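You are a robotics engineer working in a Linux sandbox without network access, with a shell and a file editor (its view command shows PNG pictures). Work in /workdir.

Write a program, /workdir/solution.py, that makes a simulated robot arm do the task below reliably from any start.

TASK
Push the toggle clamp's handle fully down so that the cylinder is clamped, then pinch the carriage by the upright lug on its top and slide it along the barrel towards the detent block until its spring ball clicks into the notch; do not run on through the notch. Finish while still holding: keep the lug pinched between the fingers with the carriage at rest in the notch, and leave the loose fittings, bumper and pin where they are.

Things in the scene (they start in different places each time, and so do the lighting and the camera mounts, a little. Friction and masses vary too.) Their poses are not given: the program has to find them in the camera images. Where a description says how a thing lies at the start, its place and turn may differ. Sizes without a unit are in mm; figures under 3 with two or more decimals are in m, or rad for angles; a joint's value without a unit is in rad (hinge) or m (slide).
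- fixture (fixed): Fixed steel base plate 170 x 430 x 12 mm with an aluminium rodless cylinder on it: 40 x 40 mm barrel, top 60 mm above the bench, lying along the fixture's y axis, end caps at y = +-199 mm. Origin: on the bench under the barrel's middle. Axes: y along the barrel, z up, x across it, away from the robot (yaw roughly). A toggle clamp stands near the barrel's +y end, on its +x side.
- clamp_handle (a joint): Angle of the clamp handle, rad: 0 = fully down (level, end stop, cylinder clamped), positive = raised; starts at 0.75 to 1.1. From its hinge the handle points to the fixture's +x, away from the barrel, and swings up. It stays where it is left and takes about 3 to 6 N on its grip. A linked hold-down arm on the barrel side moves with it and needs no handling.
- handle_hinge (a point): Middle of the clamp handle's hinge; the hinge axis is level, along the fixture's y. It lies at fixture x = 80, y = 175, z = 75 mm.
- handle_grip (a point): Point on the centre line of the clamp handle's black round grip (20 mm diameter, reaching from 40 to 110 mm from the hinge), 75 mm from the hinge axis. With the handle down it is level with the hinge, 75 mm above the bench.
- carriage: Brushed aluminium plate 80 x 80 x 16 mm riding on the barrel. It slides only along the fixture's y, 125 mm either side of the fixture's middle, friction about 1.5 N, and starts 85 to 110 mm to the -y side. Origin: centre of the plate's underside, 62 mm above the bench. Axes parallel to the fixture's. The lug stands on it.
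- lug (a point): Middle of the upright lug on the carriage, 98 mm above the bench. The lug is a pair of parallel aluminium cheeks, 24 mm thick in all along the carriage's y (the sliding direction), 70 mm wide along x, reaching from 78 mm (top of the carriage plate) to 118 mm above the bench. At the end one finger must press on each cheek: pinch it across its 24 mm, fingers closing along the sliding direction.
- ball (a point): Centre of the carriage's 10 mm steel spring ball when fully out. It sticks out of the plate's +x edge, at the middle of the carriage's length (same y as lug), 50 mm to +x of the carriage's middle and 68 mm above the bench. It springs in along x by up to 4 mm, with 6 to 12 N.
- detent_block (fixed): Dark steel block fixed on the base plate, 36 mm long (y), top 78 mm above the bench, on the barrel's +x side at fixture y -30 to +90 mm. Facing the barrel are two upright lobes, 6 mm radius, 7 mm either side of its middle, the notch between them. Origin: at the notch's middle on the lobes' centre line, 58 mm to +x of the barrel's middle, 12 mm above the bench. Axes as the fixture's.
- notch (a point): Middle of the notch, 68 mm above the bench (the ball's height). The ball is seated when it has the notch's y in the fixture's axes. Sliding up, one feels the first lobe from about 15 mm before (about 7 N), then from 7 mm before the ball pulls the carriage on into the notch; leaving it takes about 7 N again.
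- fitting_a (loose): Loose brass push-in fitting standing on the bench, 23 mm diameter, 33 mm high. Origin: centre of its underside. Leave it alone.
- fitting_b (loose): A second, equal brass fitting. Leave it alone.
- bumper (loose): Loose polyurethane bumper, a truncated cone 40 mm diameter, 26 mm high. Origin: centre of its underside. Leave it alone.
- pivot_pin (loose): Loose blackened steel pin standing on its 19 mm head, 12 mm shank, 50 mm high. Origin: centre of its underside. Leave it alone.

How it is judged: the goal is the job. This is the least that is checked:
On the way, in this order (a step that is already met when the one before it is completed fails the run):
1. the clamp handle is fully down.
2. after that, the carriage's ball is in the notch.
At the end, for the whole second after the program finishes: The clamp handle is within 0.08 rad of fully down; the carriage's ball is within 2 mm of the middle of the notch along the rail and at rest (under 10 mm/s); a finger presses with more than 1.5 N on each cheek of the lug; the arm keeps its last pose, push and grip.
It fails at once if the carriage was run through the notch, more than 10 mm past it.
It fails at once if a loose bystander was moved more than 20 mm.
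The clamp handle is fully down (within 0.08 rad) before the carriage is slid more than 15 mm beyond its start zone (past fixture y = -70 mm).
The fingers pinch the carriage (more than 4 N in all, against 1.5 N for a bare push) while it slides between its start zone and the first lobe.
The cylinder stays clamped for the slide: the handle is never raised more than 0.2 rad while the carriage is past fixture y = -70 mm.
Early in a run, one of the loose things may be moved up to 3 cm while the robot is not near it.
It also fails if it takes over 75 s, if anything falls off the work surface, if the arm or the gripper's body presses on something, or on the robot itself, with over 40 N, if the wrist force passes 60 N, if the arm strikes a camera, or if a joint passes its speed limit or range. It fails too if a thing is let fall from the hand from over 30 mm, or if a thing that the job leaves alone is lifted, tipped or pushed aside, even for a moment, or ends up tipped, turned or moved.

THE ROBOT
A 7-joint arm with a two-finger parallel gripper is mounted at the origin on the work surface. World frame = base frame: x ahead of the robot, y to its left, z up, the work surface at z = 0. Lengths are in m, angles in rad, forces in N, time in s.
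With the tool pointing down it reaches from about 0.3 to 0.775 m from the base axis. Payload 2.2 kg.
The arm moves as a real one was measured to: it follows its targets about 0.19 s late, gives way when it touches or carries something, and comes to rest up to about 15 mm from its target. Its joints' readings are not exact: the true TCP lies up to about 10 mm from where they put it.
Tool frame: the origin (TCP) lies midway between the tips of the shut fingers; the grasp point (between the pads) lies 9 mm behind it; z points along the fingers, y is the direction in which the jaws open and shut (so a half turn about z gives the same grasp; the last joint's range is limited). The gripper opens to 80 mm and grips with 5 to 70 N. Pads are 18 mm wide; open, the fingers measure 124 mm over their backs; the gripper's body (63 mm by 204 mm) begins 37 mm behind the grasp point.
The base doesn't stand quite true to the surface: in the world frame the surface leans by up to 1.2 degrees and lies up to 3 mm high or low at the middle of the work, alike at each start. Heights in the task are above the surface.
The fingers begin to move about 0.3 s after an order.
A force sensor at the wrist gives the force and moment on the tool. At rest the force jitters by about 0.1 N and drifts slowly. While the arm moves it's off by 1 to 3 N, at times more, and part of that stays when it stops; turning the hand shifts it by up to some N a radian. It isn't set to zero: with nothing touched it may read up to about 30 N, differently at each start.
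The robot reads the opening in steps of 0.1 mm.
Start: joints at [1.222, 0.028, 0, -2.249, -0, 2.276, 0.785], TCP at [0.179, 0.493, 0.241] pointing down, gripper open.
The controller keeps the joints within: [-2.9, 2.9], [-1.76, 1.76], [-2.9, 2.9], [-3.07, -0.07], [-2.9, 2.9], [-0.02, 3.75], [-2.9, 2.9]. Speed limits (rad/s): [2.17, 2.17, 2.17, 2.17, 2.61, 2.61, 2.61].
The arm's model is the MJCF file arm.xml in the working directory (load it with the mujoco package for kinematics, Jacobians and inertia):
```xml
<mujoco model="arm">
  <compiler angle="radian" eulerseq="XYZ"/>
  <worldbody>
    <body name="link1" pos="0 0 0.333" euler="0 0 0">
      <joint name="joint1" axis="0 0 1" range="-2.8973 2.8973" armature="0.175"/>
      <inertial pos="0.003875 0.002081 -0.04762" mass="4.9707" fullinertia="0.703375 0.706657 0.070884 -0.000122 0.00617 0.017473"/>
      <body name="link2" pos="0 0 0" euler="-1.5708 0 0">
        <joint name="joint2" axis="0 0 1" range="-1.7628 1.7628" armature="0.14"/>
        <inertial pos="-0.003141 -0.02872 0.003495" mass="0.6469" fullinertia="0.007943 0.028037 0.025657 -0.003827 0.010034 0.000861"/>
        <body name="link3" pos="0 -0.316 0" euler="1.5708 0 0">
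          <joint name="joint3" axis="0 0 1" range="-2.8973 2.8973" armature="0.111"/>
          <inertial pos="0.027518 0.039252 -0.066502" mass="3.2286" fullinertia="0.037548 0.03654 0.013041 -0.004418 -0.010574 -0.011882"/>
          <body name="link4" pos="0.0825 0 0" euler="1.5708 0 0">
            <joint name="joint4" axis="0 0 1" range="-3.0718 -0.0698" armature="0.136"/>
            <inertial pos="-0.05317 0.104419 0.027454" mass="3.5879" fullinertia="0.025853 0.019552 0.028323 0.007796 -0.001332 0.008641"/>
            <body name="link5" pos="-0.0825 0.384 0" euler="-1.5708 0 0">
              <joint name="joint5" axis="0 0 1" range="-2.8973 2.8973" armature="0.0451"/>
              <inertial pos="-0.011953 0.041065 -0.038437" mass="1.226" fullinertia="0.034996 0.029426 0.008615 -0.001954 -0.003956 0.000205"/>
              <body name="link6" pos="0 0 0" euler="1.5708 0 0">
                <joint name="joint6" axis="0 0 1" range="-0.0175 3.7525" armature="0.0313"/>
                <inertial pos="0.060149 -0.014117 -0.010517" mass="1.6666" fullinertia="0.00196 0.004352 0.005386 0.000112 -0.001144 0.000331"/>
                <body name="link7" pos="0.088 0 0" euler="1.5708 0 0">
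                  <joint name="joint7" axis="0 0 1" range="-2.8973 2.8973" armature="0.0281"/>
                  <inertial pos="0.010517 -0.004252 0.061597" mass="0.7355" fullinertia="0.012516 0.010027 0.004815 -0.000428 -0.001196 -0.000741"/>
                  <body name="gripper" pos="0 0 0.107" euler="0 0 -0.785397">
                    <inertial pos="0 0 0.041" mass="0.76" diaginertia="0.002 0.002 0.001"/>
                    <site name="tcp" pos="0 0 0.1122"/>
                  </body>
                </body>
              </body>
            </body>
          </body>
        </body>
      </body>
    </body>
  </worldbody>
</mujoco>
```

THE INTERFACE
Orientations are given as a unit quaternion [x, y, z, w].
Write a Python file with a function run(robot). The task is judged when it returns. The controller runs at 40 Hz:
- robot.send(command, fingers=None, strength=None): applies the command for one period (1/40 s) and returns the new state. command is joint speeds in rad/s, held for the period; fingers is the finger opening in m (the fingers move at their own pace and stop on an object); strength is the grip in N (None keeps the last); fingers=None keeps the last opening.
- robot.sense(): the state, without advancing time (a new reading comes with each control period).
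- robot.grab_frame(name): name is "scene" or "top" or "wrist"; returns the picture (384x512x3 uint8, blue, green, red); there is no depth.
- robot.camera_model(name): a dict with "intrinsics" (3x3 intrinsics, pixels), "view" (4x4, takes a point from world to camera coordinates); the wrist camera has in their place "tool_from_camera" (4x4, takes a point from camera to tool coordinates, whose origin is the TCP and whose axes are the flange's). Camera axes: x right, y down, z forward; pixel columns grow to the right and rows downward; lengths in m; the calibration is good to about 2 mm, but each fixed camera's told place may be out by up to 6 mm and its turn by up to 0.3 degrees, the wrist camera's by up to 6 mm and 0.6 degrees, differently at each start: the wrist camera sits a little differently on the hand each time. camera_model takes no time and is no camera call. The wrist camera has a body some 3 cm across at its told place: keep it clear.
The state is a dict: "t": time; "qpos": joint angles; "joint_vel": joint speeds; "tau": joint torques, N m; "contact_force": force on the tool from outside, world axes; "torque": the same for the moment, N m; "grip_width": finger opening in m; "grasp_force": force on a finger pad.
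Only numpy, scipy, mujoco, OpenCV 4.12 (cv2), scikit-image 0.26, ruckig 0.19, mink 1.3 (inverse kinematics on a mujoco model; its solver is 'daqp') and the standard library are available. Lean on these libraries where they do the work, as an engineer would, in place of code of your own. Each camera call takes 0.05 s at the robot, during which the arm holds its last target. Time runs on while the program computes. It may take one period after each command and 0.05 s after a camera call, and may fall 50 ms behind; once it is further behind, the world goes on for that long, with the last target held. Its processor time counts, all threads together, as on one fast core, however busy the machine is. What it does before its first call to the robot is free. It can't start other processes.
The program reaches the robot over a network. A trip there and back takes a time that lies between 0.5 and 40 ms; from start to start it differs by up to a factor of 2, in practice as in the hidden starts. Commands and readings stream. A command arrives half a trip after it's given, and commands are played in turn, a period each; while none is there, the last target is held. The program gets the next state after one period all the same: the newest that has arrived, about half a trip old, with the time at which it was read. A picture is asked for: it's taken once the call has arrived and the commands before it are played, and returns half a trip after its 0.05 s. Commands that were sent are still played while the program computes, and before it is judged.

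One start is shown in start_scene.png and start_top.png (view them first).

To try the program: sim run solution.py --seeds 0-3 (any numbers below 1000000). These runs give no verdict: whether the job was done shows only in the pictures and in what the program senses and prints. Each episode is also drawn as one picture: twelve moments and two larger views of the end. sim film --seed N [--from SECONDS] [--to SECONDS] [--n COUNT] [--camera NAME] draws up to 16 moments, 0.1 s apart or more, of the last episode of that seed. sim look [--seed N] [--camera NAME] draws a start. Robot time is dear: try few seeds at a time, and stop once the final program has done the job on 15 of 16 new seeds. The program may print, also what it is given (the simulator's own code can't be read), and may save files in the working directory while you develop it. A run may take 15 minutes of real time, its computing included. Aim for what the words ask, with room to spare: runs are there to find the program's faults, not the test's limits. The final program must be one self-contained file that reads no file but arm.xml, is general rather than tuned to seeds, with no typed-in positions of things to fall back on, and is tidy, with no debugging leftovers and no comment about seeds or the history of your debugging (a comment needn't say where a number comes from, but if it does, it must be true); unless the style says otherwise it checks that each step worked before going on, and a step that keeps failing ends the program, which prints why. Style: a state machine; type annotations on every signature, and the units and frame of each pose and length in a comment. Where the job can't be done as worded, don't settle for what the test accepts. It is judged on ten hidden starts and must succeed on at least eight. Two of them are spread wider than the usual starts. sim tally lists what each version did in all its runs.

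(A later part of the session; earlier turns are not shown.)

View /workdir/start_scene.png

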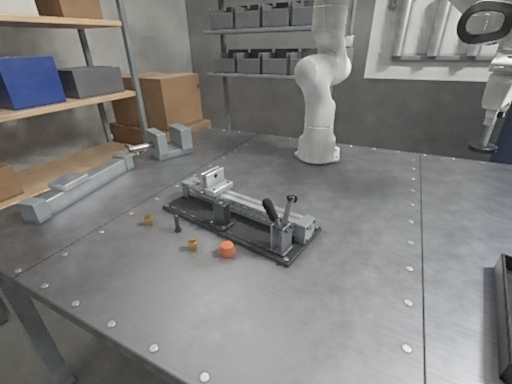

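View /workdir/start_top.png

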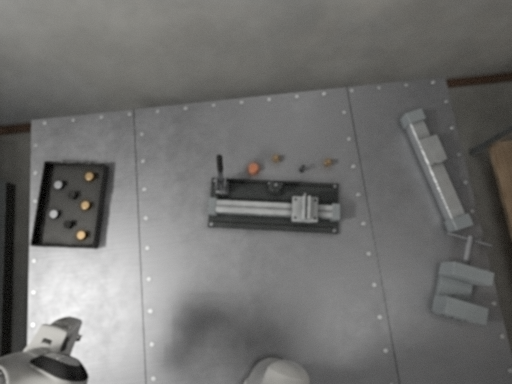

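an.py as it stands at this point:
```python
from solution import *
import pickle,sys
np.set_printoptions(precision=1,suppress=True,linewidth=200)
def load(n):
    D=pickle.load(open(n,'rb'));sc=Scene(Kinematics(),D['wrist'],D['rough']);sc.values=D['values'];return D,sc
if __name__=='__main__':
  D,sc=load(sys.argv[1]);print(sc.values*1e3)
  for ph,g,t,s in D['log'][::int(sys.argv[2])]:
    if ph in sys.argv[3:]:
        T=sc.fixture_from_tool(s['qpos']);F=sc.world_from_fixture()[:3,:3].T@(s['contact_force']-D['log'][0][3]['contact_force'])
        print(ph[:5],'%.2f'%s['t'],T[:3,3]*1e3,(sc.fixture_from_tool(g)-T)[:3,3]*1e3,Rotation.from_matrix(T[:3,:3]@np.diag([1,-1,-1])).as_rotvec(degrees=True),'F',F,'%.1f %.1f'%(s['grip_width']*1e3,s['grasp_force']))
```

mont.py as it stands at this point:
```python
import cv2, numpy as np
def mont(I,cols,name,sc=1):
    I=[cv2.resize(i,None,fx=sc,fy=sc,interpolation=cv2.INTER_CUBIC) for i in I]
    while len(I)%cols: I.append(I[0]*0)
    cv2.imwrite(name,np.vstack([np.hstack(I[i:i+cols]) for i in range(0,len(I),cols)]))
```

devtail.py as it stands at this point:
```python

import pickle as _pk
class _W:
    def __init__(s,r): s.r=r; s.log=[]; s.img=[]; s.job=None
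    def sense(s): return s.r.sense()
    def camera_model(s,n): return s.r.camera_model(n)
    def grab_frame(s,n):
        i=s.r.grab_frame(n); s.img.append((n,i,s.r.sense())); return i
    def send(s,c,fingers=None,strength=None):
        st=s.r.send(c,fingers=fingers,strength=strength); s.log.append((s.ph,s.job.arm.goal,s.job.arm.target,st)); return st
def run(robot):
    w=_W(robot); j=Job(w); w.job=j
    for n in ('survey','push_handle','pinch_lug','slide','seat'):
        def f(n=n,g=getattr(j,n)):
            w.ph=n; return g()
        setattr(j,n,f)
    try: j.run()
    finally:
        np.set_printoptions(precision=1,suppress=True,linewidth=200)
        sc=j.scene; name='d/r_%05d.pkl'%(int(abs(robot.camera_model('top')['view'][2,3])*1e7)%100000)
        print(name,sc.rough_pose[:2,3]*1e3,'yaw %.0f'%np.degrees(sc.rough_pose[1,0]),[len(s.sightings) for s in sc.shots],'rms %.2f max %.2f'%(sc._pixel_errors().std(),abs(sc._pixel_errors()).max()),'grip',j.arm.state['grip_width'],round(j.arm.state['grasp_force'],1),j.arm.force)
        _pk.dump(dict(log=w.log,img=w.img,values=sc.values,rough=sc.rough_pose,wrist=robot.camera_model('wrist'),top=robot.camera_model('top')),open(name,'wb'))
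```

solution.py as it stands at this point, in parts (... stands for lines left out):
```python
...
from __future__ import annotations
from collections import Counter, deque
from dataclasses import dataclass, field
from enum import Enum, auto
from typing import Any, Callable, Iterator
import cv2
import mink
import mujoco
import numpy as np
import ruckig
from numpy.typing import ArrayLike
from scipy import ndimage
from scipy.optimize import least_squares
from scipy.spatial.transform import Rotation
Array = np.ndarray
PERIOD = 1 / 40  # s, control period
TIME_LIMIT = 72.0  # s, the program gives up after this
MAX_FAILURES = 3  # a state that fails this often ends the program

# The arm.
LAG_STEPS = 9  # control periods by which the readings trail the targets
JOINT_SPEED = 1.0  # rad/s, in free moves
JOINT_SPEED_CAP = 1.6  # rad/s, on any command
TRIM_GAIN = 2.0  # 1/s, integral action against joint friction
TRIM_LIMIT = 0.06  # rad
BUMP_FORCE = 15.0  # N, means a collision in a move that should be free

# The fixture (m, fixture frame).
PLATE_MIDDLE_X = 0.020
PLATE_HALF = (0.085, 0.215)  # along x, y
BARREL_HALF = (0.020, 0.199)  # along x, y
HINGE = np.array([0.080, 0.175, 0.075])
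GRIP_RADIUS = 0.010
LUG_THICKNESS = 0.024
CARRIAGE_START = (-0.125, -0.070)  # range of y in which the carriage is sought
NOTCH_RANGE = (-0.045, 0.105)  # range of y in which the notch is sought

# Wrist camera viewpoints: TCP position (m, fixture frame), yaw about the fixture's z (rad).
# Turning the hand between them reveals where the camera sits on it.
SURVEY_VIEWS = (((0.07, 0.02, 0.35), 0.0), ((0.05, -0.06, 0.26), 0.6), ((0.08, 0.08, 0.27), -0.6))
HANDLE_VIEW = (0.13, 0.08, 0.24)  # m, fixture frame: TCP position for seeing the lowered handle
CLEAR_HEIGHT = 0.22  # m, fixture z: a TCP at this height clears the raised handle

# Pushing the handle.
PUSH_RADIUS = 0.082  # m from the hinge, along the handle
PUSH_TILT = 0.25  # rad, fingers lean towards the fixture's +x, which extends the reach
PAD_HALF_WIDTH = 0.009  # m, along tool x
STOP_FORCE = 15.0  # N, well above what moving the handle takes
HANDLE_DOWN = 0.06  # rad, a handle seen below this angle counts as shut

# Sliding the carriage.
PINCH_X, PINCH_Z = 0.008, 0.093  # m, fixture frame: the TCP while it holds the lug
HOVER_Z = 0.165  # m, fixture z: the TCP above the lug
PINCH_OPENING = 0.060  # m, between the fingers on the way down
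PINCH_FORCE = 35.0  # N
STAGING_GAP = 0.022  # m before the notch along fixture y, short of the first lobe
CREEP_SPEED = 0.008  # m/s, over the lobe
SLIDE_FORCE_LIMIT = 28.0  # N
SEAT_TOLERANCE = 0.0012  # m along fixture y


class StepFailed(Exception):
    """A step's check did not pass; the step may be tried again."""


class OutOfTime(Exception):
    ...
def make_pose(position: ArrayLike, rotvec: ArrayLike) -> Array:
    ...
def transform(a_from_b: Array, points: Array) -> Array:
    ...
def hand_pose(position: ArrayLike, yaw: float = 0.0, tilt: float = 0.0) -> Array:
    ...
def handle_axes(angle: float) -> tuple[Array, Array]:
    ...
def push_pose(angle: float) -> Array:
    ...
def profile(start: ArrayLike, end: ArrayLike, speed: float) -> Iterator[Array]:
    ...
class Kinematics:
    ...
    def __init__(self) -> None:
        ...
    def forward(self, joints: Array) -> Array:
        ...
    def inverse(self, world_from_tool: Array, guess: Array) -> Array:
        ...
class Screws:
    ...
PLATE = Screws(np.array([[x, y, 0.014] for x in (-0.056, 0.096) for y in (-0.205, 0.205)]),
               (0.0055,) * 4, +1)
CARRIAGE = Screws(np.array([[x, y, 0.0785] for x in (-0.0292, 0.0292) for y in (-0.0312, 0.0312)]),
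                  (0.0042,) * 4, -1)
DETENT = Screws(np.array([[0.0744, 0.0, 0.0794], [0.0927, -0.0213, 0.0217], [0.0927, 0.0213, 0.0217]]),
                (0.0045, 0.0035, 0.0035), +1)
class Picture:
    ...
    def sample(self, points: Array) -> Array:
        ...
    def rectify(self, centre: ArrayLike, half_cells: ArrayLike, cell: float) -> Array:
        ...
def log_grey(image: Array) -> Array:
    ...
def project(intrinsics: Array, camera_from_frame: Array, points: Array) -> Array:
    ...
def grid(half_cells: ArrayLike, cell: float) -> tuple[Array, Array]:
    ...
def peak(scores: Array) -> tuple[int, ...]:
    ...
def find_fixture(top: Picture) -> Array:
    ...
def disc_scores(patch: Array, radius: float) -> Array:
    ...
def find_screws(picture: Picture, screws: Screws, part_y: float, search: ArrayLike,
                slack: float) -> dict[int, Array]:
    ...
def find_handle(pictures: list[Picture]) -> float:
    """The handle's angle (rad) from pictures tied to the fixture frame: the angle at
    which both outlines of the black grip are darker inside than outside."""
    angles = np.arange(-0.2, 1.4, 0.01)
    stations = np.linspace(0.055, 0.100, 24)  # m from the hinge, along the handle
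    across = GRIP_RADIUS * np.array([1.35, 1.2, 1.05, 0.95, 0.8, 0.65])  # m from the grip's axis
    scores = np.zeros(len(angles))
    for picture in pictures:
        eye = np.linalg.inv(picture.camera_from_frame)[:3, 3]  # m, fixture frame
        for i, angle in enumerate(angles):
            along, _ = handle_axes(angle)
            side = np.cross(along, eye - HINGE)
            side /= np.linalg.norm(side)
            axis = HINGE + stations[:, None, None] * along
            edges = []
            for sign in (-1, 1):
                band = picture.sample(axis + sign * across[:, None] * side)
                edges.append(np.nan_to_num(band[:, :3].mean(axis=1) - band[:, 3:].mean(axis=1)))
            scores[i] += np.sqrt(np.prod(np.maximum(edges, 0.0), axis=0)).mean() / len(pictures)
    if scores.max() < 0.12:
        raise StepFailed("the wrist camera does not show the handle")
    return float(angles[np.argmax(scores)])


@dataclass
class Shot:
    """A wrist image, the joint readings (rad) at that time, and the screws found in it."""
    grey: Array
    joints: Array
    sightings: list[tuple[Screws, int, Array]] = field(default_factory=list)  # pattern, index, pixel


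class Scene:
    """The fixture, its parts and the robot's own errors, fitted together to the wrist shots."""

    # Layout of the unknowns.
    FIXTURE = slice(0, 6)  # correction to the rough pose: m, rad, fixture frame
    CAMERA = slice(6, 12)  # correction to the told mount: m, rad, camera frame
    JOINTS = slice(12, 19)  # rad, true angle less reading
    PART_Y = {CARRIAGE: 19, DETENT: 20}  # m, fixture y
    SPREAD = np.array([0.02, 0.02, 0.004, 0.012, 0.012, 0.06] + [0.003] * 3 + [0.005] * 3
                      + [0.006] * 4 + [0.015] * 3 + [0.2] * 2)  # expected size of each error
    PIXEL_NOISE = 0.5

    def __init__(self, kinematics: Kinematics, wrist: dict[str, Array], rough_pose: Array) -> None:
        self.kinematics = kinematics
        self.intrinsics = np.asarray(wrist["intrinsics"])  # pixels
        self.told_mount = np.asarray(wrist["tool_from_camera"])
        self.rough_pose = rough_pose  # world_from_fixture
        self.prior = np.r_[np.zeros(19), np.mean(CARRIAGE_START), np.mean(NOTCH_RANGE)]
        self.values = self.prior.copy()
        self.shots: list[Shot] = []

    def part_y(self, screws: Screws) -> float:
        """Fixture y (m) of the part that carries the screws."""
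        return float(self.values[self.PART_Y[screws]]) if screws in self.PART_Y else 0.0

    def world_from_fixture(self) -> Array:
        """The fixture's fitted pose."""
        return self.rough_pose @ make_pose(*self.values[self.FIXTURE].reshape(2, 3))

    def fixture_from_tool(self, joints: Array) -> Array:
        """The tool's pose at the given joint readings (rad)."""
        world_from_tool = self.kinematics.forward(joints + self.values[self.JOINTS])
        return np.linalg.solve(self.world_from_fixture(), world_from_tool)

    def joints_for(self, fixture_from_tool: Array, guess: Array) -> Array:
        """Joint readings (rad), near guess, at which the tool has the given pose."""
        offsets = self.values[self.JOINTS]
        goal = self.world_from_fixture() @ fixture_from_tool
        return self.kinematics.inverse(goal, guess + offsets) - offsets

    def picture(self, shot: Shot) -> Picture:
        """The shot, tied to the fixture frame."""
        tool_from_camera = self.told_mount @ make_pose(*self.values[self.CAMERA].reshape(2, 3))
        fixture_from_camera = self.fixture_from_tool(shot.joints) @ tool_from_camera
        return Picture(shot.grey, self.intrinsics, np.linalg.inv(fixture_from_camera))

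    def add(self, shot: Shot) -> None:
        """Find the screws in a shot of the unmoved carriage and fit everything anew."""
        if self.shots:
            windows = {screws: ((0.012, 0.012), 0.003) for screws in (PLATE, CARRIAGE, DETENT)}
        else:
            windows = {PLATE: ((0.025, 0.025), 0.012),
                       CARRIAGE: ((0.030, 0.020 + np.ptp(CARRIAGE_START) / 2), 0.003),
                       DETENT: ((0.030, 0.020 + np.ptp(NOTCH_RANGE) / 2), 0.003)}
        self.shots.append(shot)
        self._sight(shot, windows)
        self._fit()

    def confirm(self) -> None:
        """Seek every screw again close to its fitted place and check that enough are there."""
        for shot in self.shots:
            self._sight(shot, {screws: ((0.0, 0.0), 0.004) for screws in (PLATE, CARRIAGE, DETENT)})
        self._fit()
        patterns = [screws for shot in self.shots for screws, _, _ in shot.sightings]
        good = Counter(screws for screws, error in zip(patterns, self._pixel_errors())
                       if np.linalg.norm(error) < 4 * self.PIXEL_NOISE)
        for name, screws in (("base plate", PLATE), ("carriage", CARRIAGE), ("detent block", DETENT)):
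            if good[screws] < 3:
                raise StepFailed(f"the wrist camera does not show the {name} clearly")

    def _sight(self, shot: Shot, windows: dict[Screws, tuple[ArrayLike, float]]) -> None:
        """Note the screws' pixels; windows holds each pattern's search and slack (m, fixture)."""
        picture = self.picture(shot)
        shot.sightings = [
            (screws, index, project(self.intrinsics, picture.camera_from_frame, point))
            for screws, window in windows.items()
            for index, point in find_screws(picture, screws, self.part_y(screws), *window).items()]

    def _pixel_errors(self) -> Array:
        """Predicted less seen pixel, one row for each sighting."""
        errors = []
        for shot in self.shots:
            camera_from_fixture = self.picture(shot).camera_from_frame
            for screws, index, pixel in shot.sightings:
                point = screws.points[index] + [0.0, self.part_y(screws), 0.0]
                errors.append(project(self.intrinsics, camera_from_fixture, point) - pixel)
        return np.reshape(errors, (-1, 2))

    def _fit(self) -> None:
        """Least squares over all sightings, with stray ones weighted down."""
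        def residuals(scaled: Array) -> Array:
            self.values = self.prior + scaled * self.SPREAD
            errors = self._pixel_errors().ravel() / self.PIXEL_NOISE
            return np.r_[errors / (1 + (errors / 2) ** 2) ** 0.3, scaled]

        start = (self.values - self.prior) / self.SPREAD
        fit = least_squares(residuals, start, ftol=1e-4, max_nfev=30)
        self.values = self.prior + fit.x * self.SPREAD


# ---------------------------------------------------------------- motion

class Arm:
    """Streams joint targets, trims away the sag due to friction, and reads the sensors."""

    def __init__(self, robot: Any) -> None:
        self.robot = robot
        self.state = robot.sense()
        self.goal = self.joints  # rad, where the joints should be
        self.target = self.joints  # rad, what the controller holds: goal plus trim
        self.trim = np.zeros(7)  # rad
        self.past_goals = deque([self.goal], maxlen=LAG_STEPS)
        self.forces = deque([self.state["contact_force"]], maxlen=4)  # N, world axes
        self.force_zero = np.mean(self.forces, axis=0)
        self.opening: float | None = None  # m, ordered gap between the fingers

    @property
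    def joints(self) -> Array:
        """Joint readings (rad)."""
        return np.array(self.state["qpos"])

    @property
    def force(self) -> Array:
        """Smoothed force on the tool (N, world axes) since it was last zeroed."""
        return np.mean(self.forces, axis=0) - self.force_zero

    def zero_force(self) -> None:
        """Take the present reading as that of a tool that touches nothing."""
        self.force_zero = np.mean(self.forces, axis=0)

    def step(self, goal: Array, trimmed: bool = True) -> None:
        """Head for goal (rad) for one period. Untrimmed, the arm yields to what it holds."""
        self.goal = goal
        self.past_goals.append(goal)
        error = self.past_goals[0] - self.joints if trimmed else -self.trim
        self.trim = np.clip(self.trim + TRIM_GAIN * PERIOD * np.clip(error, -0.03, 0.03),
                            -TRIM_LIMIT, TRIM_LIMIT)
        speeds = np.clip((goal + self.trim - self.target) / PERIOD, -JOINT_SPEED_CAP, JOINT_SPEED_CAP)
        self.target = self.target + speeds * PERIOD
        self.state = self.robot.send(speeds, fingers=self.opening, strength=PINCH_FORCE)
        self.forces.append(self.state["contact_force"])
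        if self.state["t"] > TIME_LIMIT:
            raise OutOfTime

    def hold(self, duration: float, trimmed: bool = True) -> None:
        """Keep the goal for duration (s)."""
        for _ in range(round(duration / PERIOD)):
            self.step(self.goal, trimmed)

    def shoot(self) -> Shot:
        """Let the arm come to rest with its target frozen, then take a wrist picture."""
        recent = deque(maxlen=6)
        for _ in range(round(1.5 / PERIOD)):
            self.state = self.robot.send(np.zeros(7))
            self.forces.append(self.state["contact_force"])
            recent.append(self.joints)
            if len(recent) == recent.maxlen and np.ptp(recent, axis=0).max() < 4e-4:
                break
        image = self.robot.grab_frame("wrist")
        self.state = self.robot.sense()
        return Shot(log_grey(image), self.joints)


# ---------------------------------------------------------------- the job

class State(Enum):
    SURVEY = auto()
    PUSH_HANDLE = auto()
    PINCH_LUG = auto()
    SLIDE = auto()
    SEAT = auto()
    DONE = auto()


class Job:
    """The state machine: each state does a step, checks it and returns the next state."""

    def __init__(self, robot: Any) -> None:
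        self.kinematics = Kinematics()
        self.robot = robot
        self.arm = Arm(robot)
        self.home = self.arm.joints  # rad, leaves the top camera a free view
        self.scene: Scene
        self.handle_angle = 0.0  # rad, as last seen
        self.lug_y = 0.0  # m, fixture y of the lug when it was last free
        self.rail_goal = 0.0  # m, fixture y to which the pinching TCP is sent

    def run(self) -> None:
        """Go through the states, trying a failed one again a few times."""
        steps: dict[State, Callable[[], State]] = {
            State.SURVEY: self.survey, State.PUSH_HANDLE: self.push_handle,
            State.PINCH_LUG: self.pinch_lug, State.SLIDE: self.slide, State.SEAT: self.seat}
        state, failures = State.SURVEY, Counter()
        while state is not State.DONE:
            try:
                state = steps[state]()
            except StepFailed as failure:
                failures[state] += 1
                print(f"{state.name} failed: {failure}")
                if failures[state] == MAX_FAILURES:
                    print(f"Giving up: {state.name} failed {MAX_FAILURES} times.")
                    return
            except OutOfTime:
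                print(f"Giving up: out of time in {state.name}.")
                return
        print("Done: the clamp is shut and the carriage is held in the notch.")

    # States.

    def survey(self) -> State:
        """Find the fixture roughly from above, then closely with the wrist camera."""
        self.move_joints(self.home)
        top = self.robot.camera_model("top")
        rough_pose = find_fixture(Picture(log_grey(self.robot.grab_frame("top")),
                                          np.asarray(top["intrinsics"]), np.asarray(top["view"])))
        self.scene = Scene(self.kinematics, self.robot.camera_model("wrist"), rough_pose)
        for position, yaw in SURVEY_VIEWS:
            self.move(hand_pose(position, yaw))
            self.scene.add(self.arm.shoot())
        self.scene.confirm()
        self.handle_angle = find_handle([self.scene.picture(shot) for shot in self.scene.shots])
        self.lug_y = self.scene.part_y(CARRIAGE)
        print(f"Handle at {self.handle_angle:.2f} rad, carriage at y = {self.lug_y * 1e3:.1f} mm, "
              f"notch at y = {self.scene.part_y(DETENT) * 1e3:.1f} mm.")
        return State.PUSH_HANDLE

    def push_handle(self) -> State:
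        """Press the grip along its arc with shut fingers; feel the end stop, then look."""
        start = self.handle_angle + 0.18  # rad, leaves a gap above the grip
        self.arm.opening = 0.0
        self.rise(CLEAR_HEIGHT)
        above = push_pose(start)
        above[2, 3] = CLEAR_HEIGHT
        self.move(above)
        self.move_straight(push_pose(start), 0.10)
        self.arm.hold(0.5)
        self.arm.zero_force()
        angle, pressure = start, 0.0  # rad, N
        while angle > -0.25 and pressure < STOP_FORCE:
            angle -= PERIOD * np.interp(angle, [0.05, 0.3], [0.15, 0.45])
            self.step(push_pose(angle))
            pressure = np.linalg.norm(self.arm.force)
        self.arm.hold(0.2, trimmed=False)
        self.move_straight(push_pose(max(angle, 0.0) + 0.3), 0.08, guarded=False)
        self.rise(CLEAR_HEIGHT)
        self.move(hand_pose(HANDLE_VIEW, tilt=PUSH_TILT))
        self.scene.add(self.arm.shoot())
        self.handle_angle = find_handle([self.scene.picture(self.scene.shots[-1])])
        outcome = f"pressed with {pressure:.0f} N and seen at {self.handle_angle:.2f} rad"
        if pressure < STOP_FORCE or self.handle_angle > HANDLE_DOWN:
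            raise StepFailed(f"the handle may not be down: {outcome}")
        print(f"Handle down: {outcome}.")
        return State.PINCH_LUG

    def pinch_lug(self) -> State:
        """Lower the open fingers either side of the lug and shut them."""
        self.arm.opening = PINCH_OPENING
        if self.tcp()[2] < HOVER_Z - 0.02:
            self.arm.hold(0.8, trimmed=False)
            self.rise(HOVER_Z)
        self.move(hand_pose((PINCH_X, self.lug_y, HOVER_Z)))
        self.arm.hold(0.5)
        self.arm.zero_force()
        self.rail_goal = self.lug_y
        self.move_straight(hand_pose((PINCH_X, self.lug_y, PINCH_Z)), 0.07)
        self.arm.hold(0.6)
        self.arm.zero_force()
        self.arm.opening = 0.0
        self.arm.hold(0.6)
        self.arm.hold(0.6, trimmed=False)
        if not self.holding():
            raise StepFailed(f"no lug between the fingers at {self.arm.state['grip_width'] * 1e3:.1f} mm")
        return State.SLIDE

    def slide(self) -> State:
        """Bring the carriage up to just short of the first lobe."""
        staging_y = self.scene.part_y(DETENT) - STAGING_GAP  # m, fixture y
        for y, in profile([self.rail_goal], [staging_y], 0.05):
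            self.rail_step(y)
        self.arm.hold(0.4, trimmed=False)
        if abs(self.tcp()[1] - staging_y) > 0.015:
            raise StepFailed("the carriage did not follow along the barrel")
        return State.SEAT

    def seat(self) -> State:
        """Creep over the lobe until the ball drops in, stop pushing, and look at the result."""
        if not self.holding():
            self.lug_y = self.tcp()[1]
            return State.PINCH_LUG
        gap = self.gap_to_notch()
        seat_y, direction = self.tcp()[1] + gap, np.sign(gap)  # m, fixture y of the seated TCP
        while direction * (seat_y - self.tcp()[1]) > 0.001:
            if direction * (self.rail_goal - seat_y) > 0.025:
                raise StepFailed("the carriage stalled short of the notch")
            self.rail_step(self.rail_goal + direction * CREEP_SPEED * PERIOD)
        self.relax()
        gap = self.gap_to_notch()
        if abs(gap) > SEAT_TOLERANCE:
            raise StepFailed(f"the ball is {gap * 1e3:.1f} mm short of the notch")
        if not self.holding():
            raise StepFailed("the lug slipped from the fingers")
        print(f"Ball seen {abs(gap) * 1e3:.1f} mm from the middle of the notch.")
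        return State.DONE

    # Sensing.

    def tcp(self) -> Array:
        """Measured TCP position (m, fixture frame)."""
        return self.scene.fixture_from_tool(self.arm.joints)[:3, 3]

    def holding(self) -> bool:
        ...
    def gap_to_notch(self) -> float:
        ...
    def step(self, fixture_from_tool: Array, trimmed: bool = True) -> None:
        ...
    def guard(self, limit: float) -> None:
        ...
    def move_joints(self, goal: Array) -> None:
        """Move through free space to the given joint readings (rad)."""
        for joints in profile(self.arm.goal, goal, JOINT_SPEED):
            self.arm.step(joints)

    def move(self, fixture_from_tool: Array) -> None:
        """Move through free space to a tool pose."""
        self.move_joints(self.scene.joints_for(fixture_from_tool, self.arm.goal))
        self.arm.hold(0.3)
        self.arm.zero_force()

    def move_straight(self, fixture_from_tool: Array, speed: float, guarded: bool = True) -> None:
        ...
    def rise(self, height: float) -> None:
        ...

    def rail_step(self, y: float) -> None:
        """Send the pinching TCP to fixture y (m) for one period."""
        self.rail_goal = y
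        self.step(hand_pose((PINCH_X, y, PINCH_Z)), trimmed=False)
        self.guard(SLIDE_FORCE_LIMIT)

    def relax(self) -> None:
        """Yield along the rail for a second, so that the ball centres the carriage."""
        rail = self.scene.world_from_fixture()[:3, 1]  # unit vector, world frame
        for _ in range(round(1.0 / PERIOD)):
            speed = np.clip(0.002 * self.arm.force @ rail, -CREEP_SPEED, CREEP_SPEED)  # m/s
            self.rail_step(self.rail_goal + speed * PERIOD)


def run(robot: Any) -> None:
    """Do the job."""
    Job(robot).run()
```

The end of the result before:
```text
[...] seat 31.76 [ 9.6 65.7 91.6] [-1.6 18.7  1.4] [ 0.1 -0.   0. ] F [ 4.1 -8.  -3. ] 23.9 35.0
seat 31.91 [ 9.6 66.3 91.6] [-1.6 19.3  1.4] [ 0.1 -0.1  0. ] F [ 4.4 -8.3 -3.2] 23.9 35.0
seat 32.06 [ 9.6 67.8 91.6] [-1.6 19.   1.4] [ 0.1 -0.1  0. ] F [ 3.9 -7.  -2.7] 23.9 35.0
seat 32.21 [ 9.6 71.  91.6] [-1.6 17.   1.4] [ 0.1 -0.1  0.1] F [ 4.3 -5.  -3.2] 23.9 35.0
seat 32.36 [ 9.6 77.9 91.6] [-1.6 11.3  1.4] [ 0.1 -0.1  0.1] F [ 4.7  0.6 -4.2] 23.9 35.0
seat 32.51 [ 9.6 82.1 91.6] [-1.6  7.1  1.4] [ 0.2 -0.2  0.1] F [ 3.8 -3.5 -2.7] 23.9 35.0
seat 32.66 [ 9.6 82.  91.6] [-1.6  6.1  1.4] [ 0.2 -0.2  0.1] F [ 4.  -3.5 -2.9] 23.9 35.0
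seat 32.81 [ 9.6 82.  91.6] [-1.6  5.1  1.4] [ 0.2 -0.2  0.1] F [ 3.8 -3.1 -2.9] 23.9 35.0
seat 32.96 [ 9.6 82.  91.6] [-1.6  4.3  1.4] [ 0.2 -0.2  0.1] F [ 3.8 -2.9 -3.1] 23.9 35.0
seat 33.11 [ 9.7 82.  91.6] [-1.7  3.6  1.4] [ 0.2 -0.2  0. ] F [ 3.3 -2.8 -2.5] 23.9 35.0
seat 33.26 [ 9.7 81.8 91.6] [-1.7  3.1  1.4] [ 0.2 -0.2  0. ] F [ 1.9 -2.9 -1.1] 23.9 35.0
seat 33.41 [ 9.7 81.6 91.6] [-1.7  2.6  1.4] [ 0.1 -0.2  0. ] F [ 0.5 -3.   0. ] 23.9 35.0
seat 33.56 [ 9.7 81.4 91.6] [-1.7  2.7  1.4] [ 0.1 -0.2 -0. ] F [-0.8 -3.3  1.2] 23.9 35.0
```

```bash
cd /workdir; cat > vis.py <<'E'
from an import *
from mont import mont
def draw(n,which=None):
  D,sc=load(n);I=[]
  for k,(nm,im,s) in enumerate(D['img']):
    if nm!='wrist' or (which and k not in which and k-len(D['img']) not in which): continue
    p=sc.picture(Shot(log_grey(im),s['qpos']));o=cv2.resize((255*(im/255)**.7).astype(np.uint8),None,fx=1.5,fy=1.5,interpolation=cv2.INTER_CUBIC)
    def dot(P,c,r=2): cv2.circle(o,tuple(np.round((project(p.intrinsics,p.camera_from_frame,P)+.5)*1.5-.5).astype(int).tolist()),r,c,1)
    T=sc.fixture_from_tool(s['qpos'])
    for S in (PLATE,CARRIAGE,DETENT):
        y=T[1,3] if S is CARRIAGE and T[2,3]<.11 else sc.part_y(S)
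        for P in S.points: dot(P+[0,y,0],(0,0,255),1)
        f=find_screws(p,S,y,(.006,.008),.002)
        for i,P in f.items(): dot(P,(0,255,0),5)
        if T[2,3]<.11 and not which: print(k,T[1,3],{i:(P-S.points[i])*1e3 for i,P in f.items()})
    dot(transform(T,np.array([.009,0,-.007])),(0,255,255))
    for r in np.arange(0,.111,.01):
        for e in(-1,1): dot(HINGE+[r,e*.01*.93,e*.01*.36],(255,255,0),1)
    I.append(o)
  return I
if __name__=='__main__': mont(draw(sys.argv[1]),2,'z.png')
E
python vis.py d/r_95058.pkl
```

View /workdir/z.png

View /workdir/pics/film_5_0.png

```text
5 0.052349182133715644 {}
5 0.052349182133715644 {2: array([-0.4, 50.8,  0. ]), 3: array([ 0.2, 52. ,  0. ])}
5 0.052349182133715644 {0: array([ 0.6, 80.1,  0. ]), 1: array([ 0.8, 79.9,  0. ]), 2: array([ 0.6, 80.4,  0. ])}
6 0.08139754335142071 {}
6 0.08139754335142071 {2: array([-0.3, 79.9,  0. ]), 3: array([ 0.2, 81.1,  0. ])}
6 0.08139754335142071 {0: array([ 0.8, 79.2,  0. ]), 1: array([ 1. , 79.3,  0. ]), 2: array([ 0.8, 79.8,  0. ])}
```

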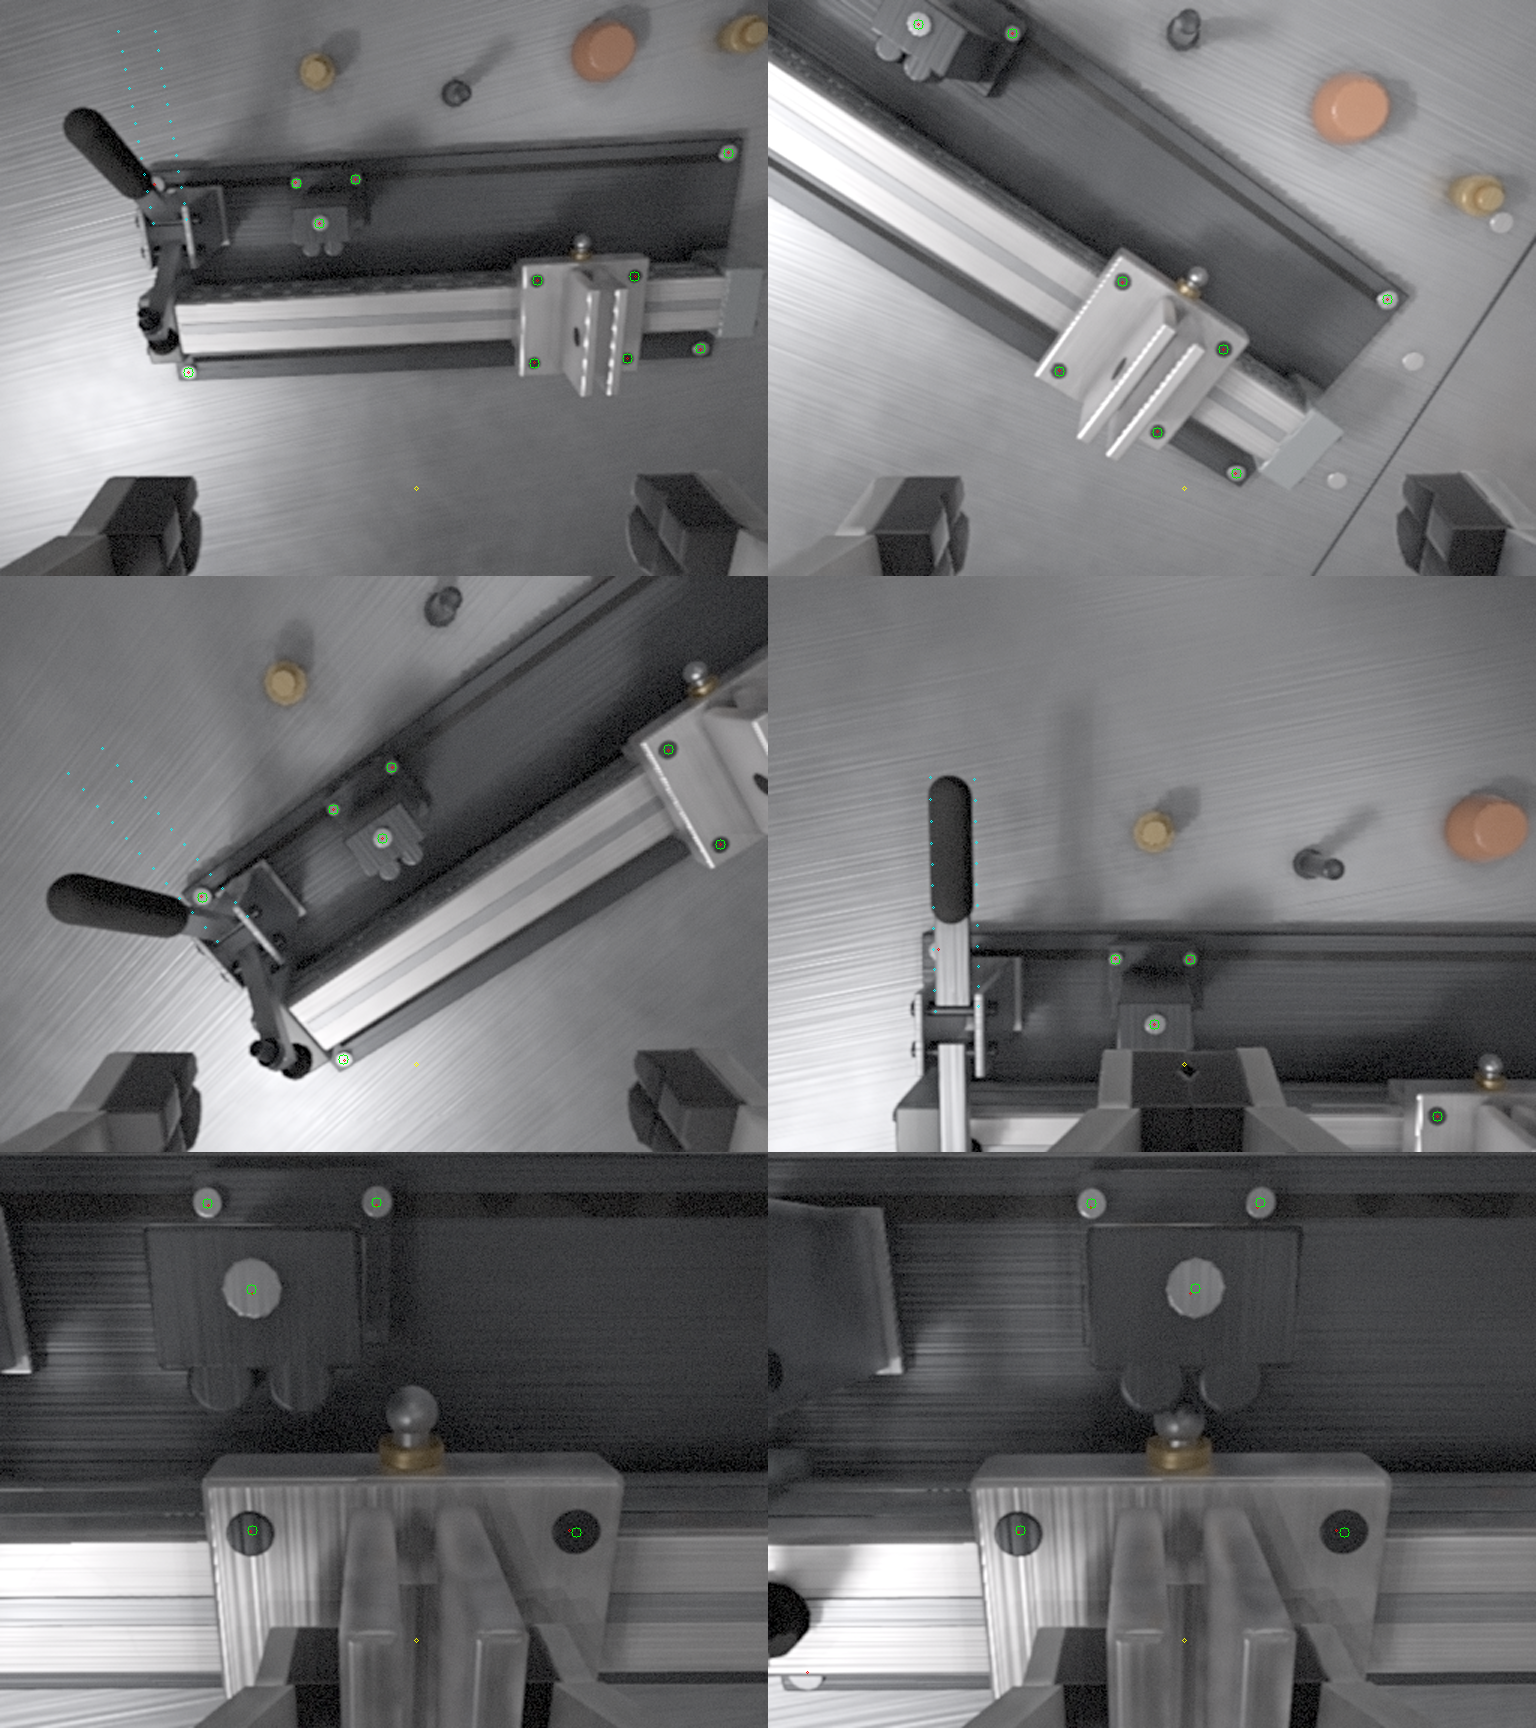

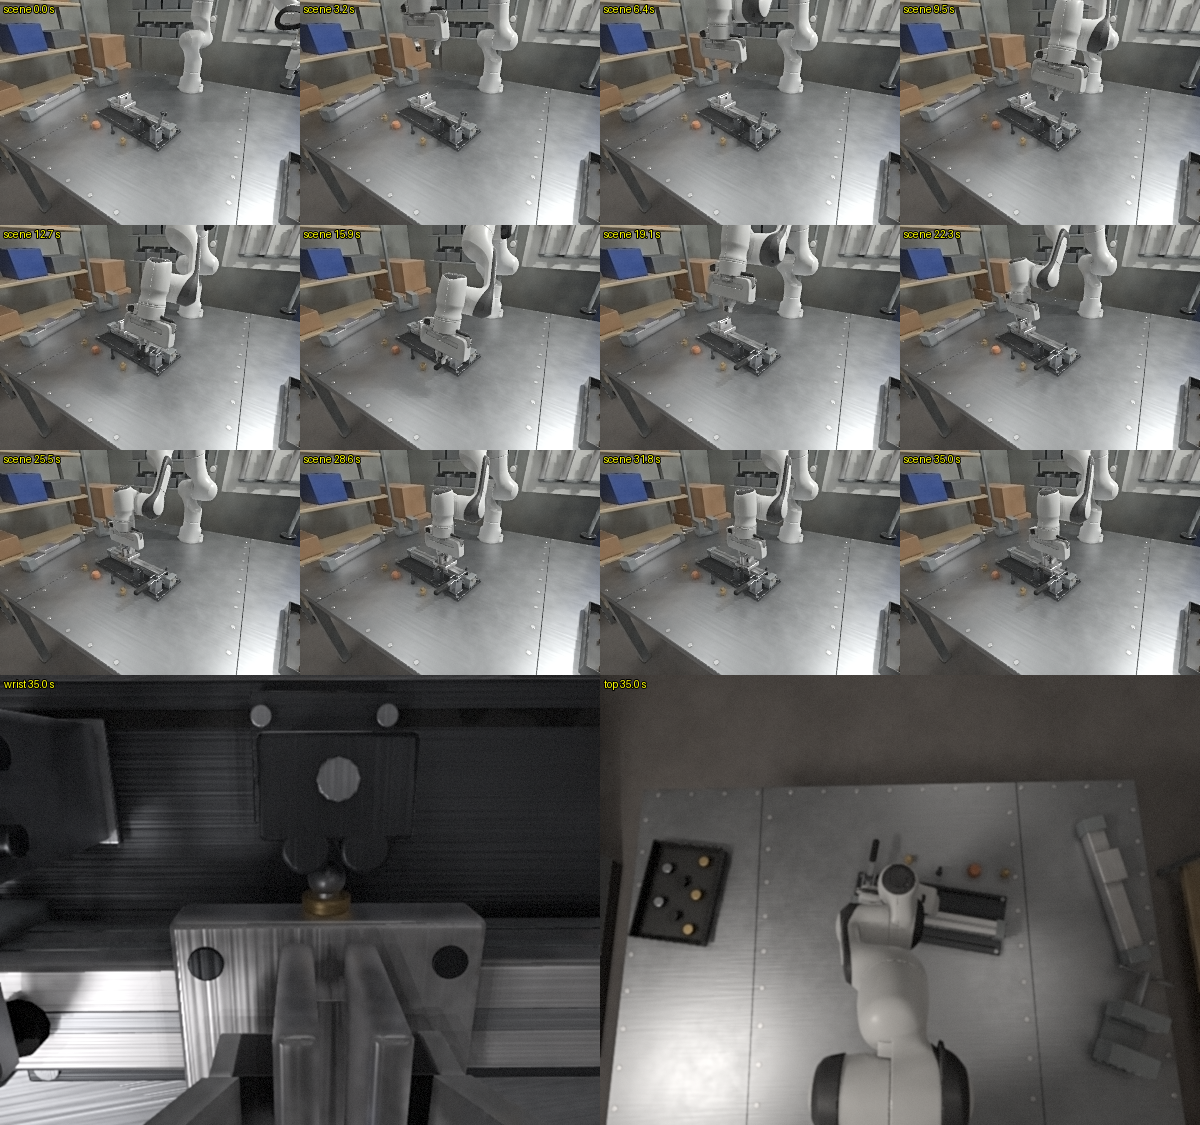

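```bash
cd /workdir; cat > ed.py <<'E'
s=open('solution.py').read()
def rep(a,b):
    global s
    assert s.count(a)==1,a
    s=s.replace(a,b)
a=s.index('    def seat(self)');b=s.index('    # Sensing.')
s=s[:a]+'''    def cross_lobe(self) -> State:
        """Creep up the first lobe and ease off at its crest, where the ball starts to pull."""
        gap = self.gap_to_notch()
        seat_y = self.tcp()[1] + gap  # m, fixture y of the TCP with the ball seated
        if gap > CREST_GAP:
            self.creep_to(seat_y - CREST_GAP, CREEP_SPEED)
        self.rail_move(seat_y + FRICTION_LEAD)
        return State.CENTRE

    def centre(self) -> State:
        """Nudge the ball to the middle of the notch, take the push off, and look."""
        gap = self.gap_to_notch()
        if abs(gap) > SEAT_TOLERANCE / 2:
            self.creep_to(self.tcp()[1] + 0.8 * gap, CREEP_SPEED / 2)
        self.rail_move(self.tcp()[1])
        gap = self.gap_to_notch()
        outcome = f"seen {-gap * 1e3:+.1f} mm from the middle of the notch"
        if abs(gap) > SEAT_TOLERANCE:
            raise StepFailed(f"the ball is {outcome}")
        if not self.holding():
            raise StepFailed("the lug slipped from the fingers")
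        print(f"Ball seated: {outcome}.")
        return State.DONE

'''+s[b:]
a=s.index('    def relax(self)');b=s.index('\n\ndef run(robot')
s=s[:a]+'''    def rail_move(self, y: float) -> None:
        """Send the pinching TCP to fixture y (m) and let it settle."""
        for position, in profile([self.rail_goal], [y], SLIDE_SPEED):
            self.rail_step(position)
        self.arm.hold(0.5, trimmed=False)

    def creep_to(self, y: float, speed: float) -> None:
        """Lead the pinching TCP on at speed (m/s) until it is measured at fixture y (m)."""
        direction = np.sign(y - self.tcp()[1])
        while direction * (y - self.tcp()[1]) > 0:
            if direction * (self.rail_goal - y) > MAX_LEAD:
                self.rail_move(self.tcp()[1])
                raise StepFailed("the carriage is stuck")
            self.rail_step(self.rail_goal + direction * speed * PERIOD)
'''+s[b:]
rep('''        for y, in profile([self.rail_goal], [staging_y], 0.05):
            self.rail_step(y)
        self.arm.hold(0.4, trimmed=False)
        if abs(self.tcp()[1] - staging_y) > 0.015:''','''        self.rail_move(staging_y)
        if not self.holding() or abs(self.tcp()[1] - staging_y) > 0.020:''')
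rep("        return State.SEAT\n","        return State.CROSS_LOBE\n")
rep("    SEAT = auto()\n","    CROSS_LOBE = auto()\n    CENTRE = auto()\n")
rep("State.SLIDE: self.slide, State.SEAT: self.seat}","State.SLIDE: self.slide,\n            State.CROSS_LOBE: self.cross_lobe, State.CENTRE: self.centre}")
rep('''STAGING_GAP = 0.022  # m before the notch along fixture y, short of the first lobe
''','''STAGING_GAP = 0.018  # m before the notch along fixture y, short of the first lobe
CREST_GAP = 0.008  # m before the notch along fixture y, about the first lobe's crest
FRICTION_LEAD = 0.003  # m along fixture y by which the goal leads the TCP into the notch
MAX_LEAD = 0.030  # m along fixture y by which the goal may lead a carriage that sticks
SLIDE_SPEED = 0.05  # m/s
''')
rep("SEAT_TOLERANCE = 0.0012","SEAT_TOLERANCE = 0.0008")
rep('''goal, JOINT_SPEED):
            self.arm.step(joints)''','''goal, JOINT_SPEED):
            self.arm.step(joints, trimmed=False)''')
rep('''        self.arm.hold(0.3)
        self.arm.zero_force()
''','''        self.arm.hold(0.4, trimmed=False)
''')
rep('''        self.move(above)
''','''        self.move(above)
        self.arm.hold(0.5)
        self.arm.zero_force()
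''')
rep('''        self.move(hand_pose(HANDLE_VIEW''','''        self.arm.opening = FULL_OPENING
        self.move(hand_pose(HANDLE_VIEW''')
rep("HANDLE_VIEW = (0.13, 0.08, 0.24)","HANDLE_VIEW = (0.08, 0.05, 0.25)")
rep("PINCH_OPENING = 0.060  # m, between the fingers on the way down\n","")
rep("= PINCH_OPENING","= FULL_OPENING")
rep("BUMP_FORCE = 15.0","FULL_OPENING = 0.080  # m, between the fingers\nBUMP_FORCE = 15.0")
rep('''        self.arm.hold(0.6, trimmed=False)
''','''        self.arm.hold(0.8, trimmed=False)
''')
rep("        self.lug_y = 0.0  # m, fixture y of the lug when it was last free\n","")
rep("        self.lug_y = self.scene.part_y(CARRIAGE)\n","")
rep('''f"Handle at {self.handle_angle:.2f} rad, carriage at y = {self.lug_y * 1e3:.1f} mm, "''','''f"Handle at {self.handle_angle:.2f} rad, "
              f"carriage at y = {self.scene.part_y(CARRIAGE) * 1e3:.1f} mm, "''')
rep('''the lug and shut them."""
''','''the lug and shut them."""
        lug_y = self.scene.part_y(CARRIAGE)  # m, fixture y
''')
s=s.replace("self.lug_y","lug_y")
open('solution.py','w').write(s)
E
python ed.py; sed -i "s/'slide','seat'/'slide','cross_lobe','centre'/" devtail.py; cat solution.py devtail.py > dev.py; sim run dev.py --seeds 1-4
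```

```text
seed 1: ran (35.63 s, 0.68 s of it while the program computed)
  peaks (forces smoothed over 0.04 s; joint_speed as a share of its limit): {'wrist_N': 17.99, 'joint_speed': 0.48}
  printed:
    Handle at 0.95 rad, carriage at y = -111.3 mm, notch at y = 20.6 mm.
    Handle down: pressed with 15 N and seen at 0.03 rad.
    Ball seated: seen -0.3 mm from the middle of the notch.
    Done: the clamp is shut and the carriage is held in the notch.
    d/r_93063.pkl [478. -32.] yaw 10 [11, 9, 6, 4] rms 0.36 max 1.87 grip 0.023944 35.0 [ 1.3 -1.9 -4.6]
seed 2: ran (39.6 s, 0.77 s of it while the program computed)
  peaks (forces smoothed over 0.04 s; joint_speed as a share of its limit): {'wrist_N': 19.22, 'joint_speed': 0.48}
  printed:
    Handle at 0.86 rad, carriage at y = -95.1 mm, notch at y = 58.3 mm.
    Handle down: pressed with 15 N and seen at 0.04 rad.
    Ball seated: seen -0.5 mm from the middle of the notch.
    Done: the clamp is shut and the carriage is held in the notch.
    d/r_45067.pkl [554. -36.] yaw -10 [11, 9, 7, 6] rms 0.36 max 1.91 grip 0.023944 35.0 [-2.2 -1.1  2.3]
seed 3: ran (36.13 s, 0.74 s of it while the program computed)
  peaks (forces smoothed over 0.04 s; joint_speed as a share of its limit): {'wrist_N': 17.99, 'joint_speed': 0.48}
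  printed:
    Handle at 1.01 rad, carriage at y = -109.2 mm, notch at y = 21.8 mm.
    Handle down: pressed with 15 N and seen at 0.04 rad.
    Ball seated: seen -0.5 mm from the middle of the notch.
    Done: the clamp is shut and the carriage is held in the notch.
    d/r_04135.pkl [ 426. -180.] yaw 2 [11, 9, 6, 5] rms 0.30 max 0.83 grip 0.023944 35.0 [ 2.2 -2.9 -5. ]
seed 4: ran (40.94 s, 0.92 s of it while the program computed)
  peaks (forces smoothed over 0.04 s; joint_speed as a share of its limit): {'wrist_N': 18.51, 'joint_speed': 0.48}
  printed:
    Handle at 1.07 rad, carriage at y = -97.3 mm, notch at y = 15.4 mm.
    PUSH_HANDLE failed: the handle may not be down: pressed with 15 N and seen at 0.07 rad
    PUSH_HANDLE failed: the handle may not be down: pressed with 16 N and seen at 0.07 rad
    PUSH_HANDLE failed: the handle may not be down: pressed with 15 N and seen at 0.06 rad
    Giving up: PUSH_HANDLE failed 3 times.
    d/r_21682.pkl [502.   8.] yaw -10 [11, 9, 7, 5, 5, 5] rms 0.22 max 0.83 grip 0.080008 0.0 [ 0.1 -0.1  0.1]
seed 1 drawn, picture: /workdir/pics/film_9_1.png
seed 2 drawn, picture: /workdir/pics/film_9_2.png
seed 3 drawn, picture: /workdir/pics/film_9_3.png
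seed 4 drawn, picture: /workdir/pics/film_9_4.png
4 run
```

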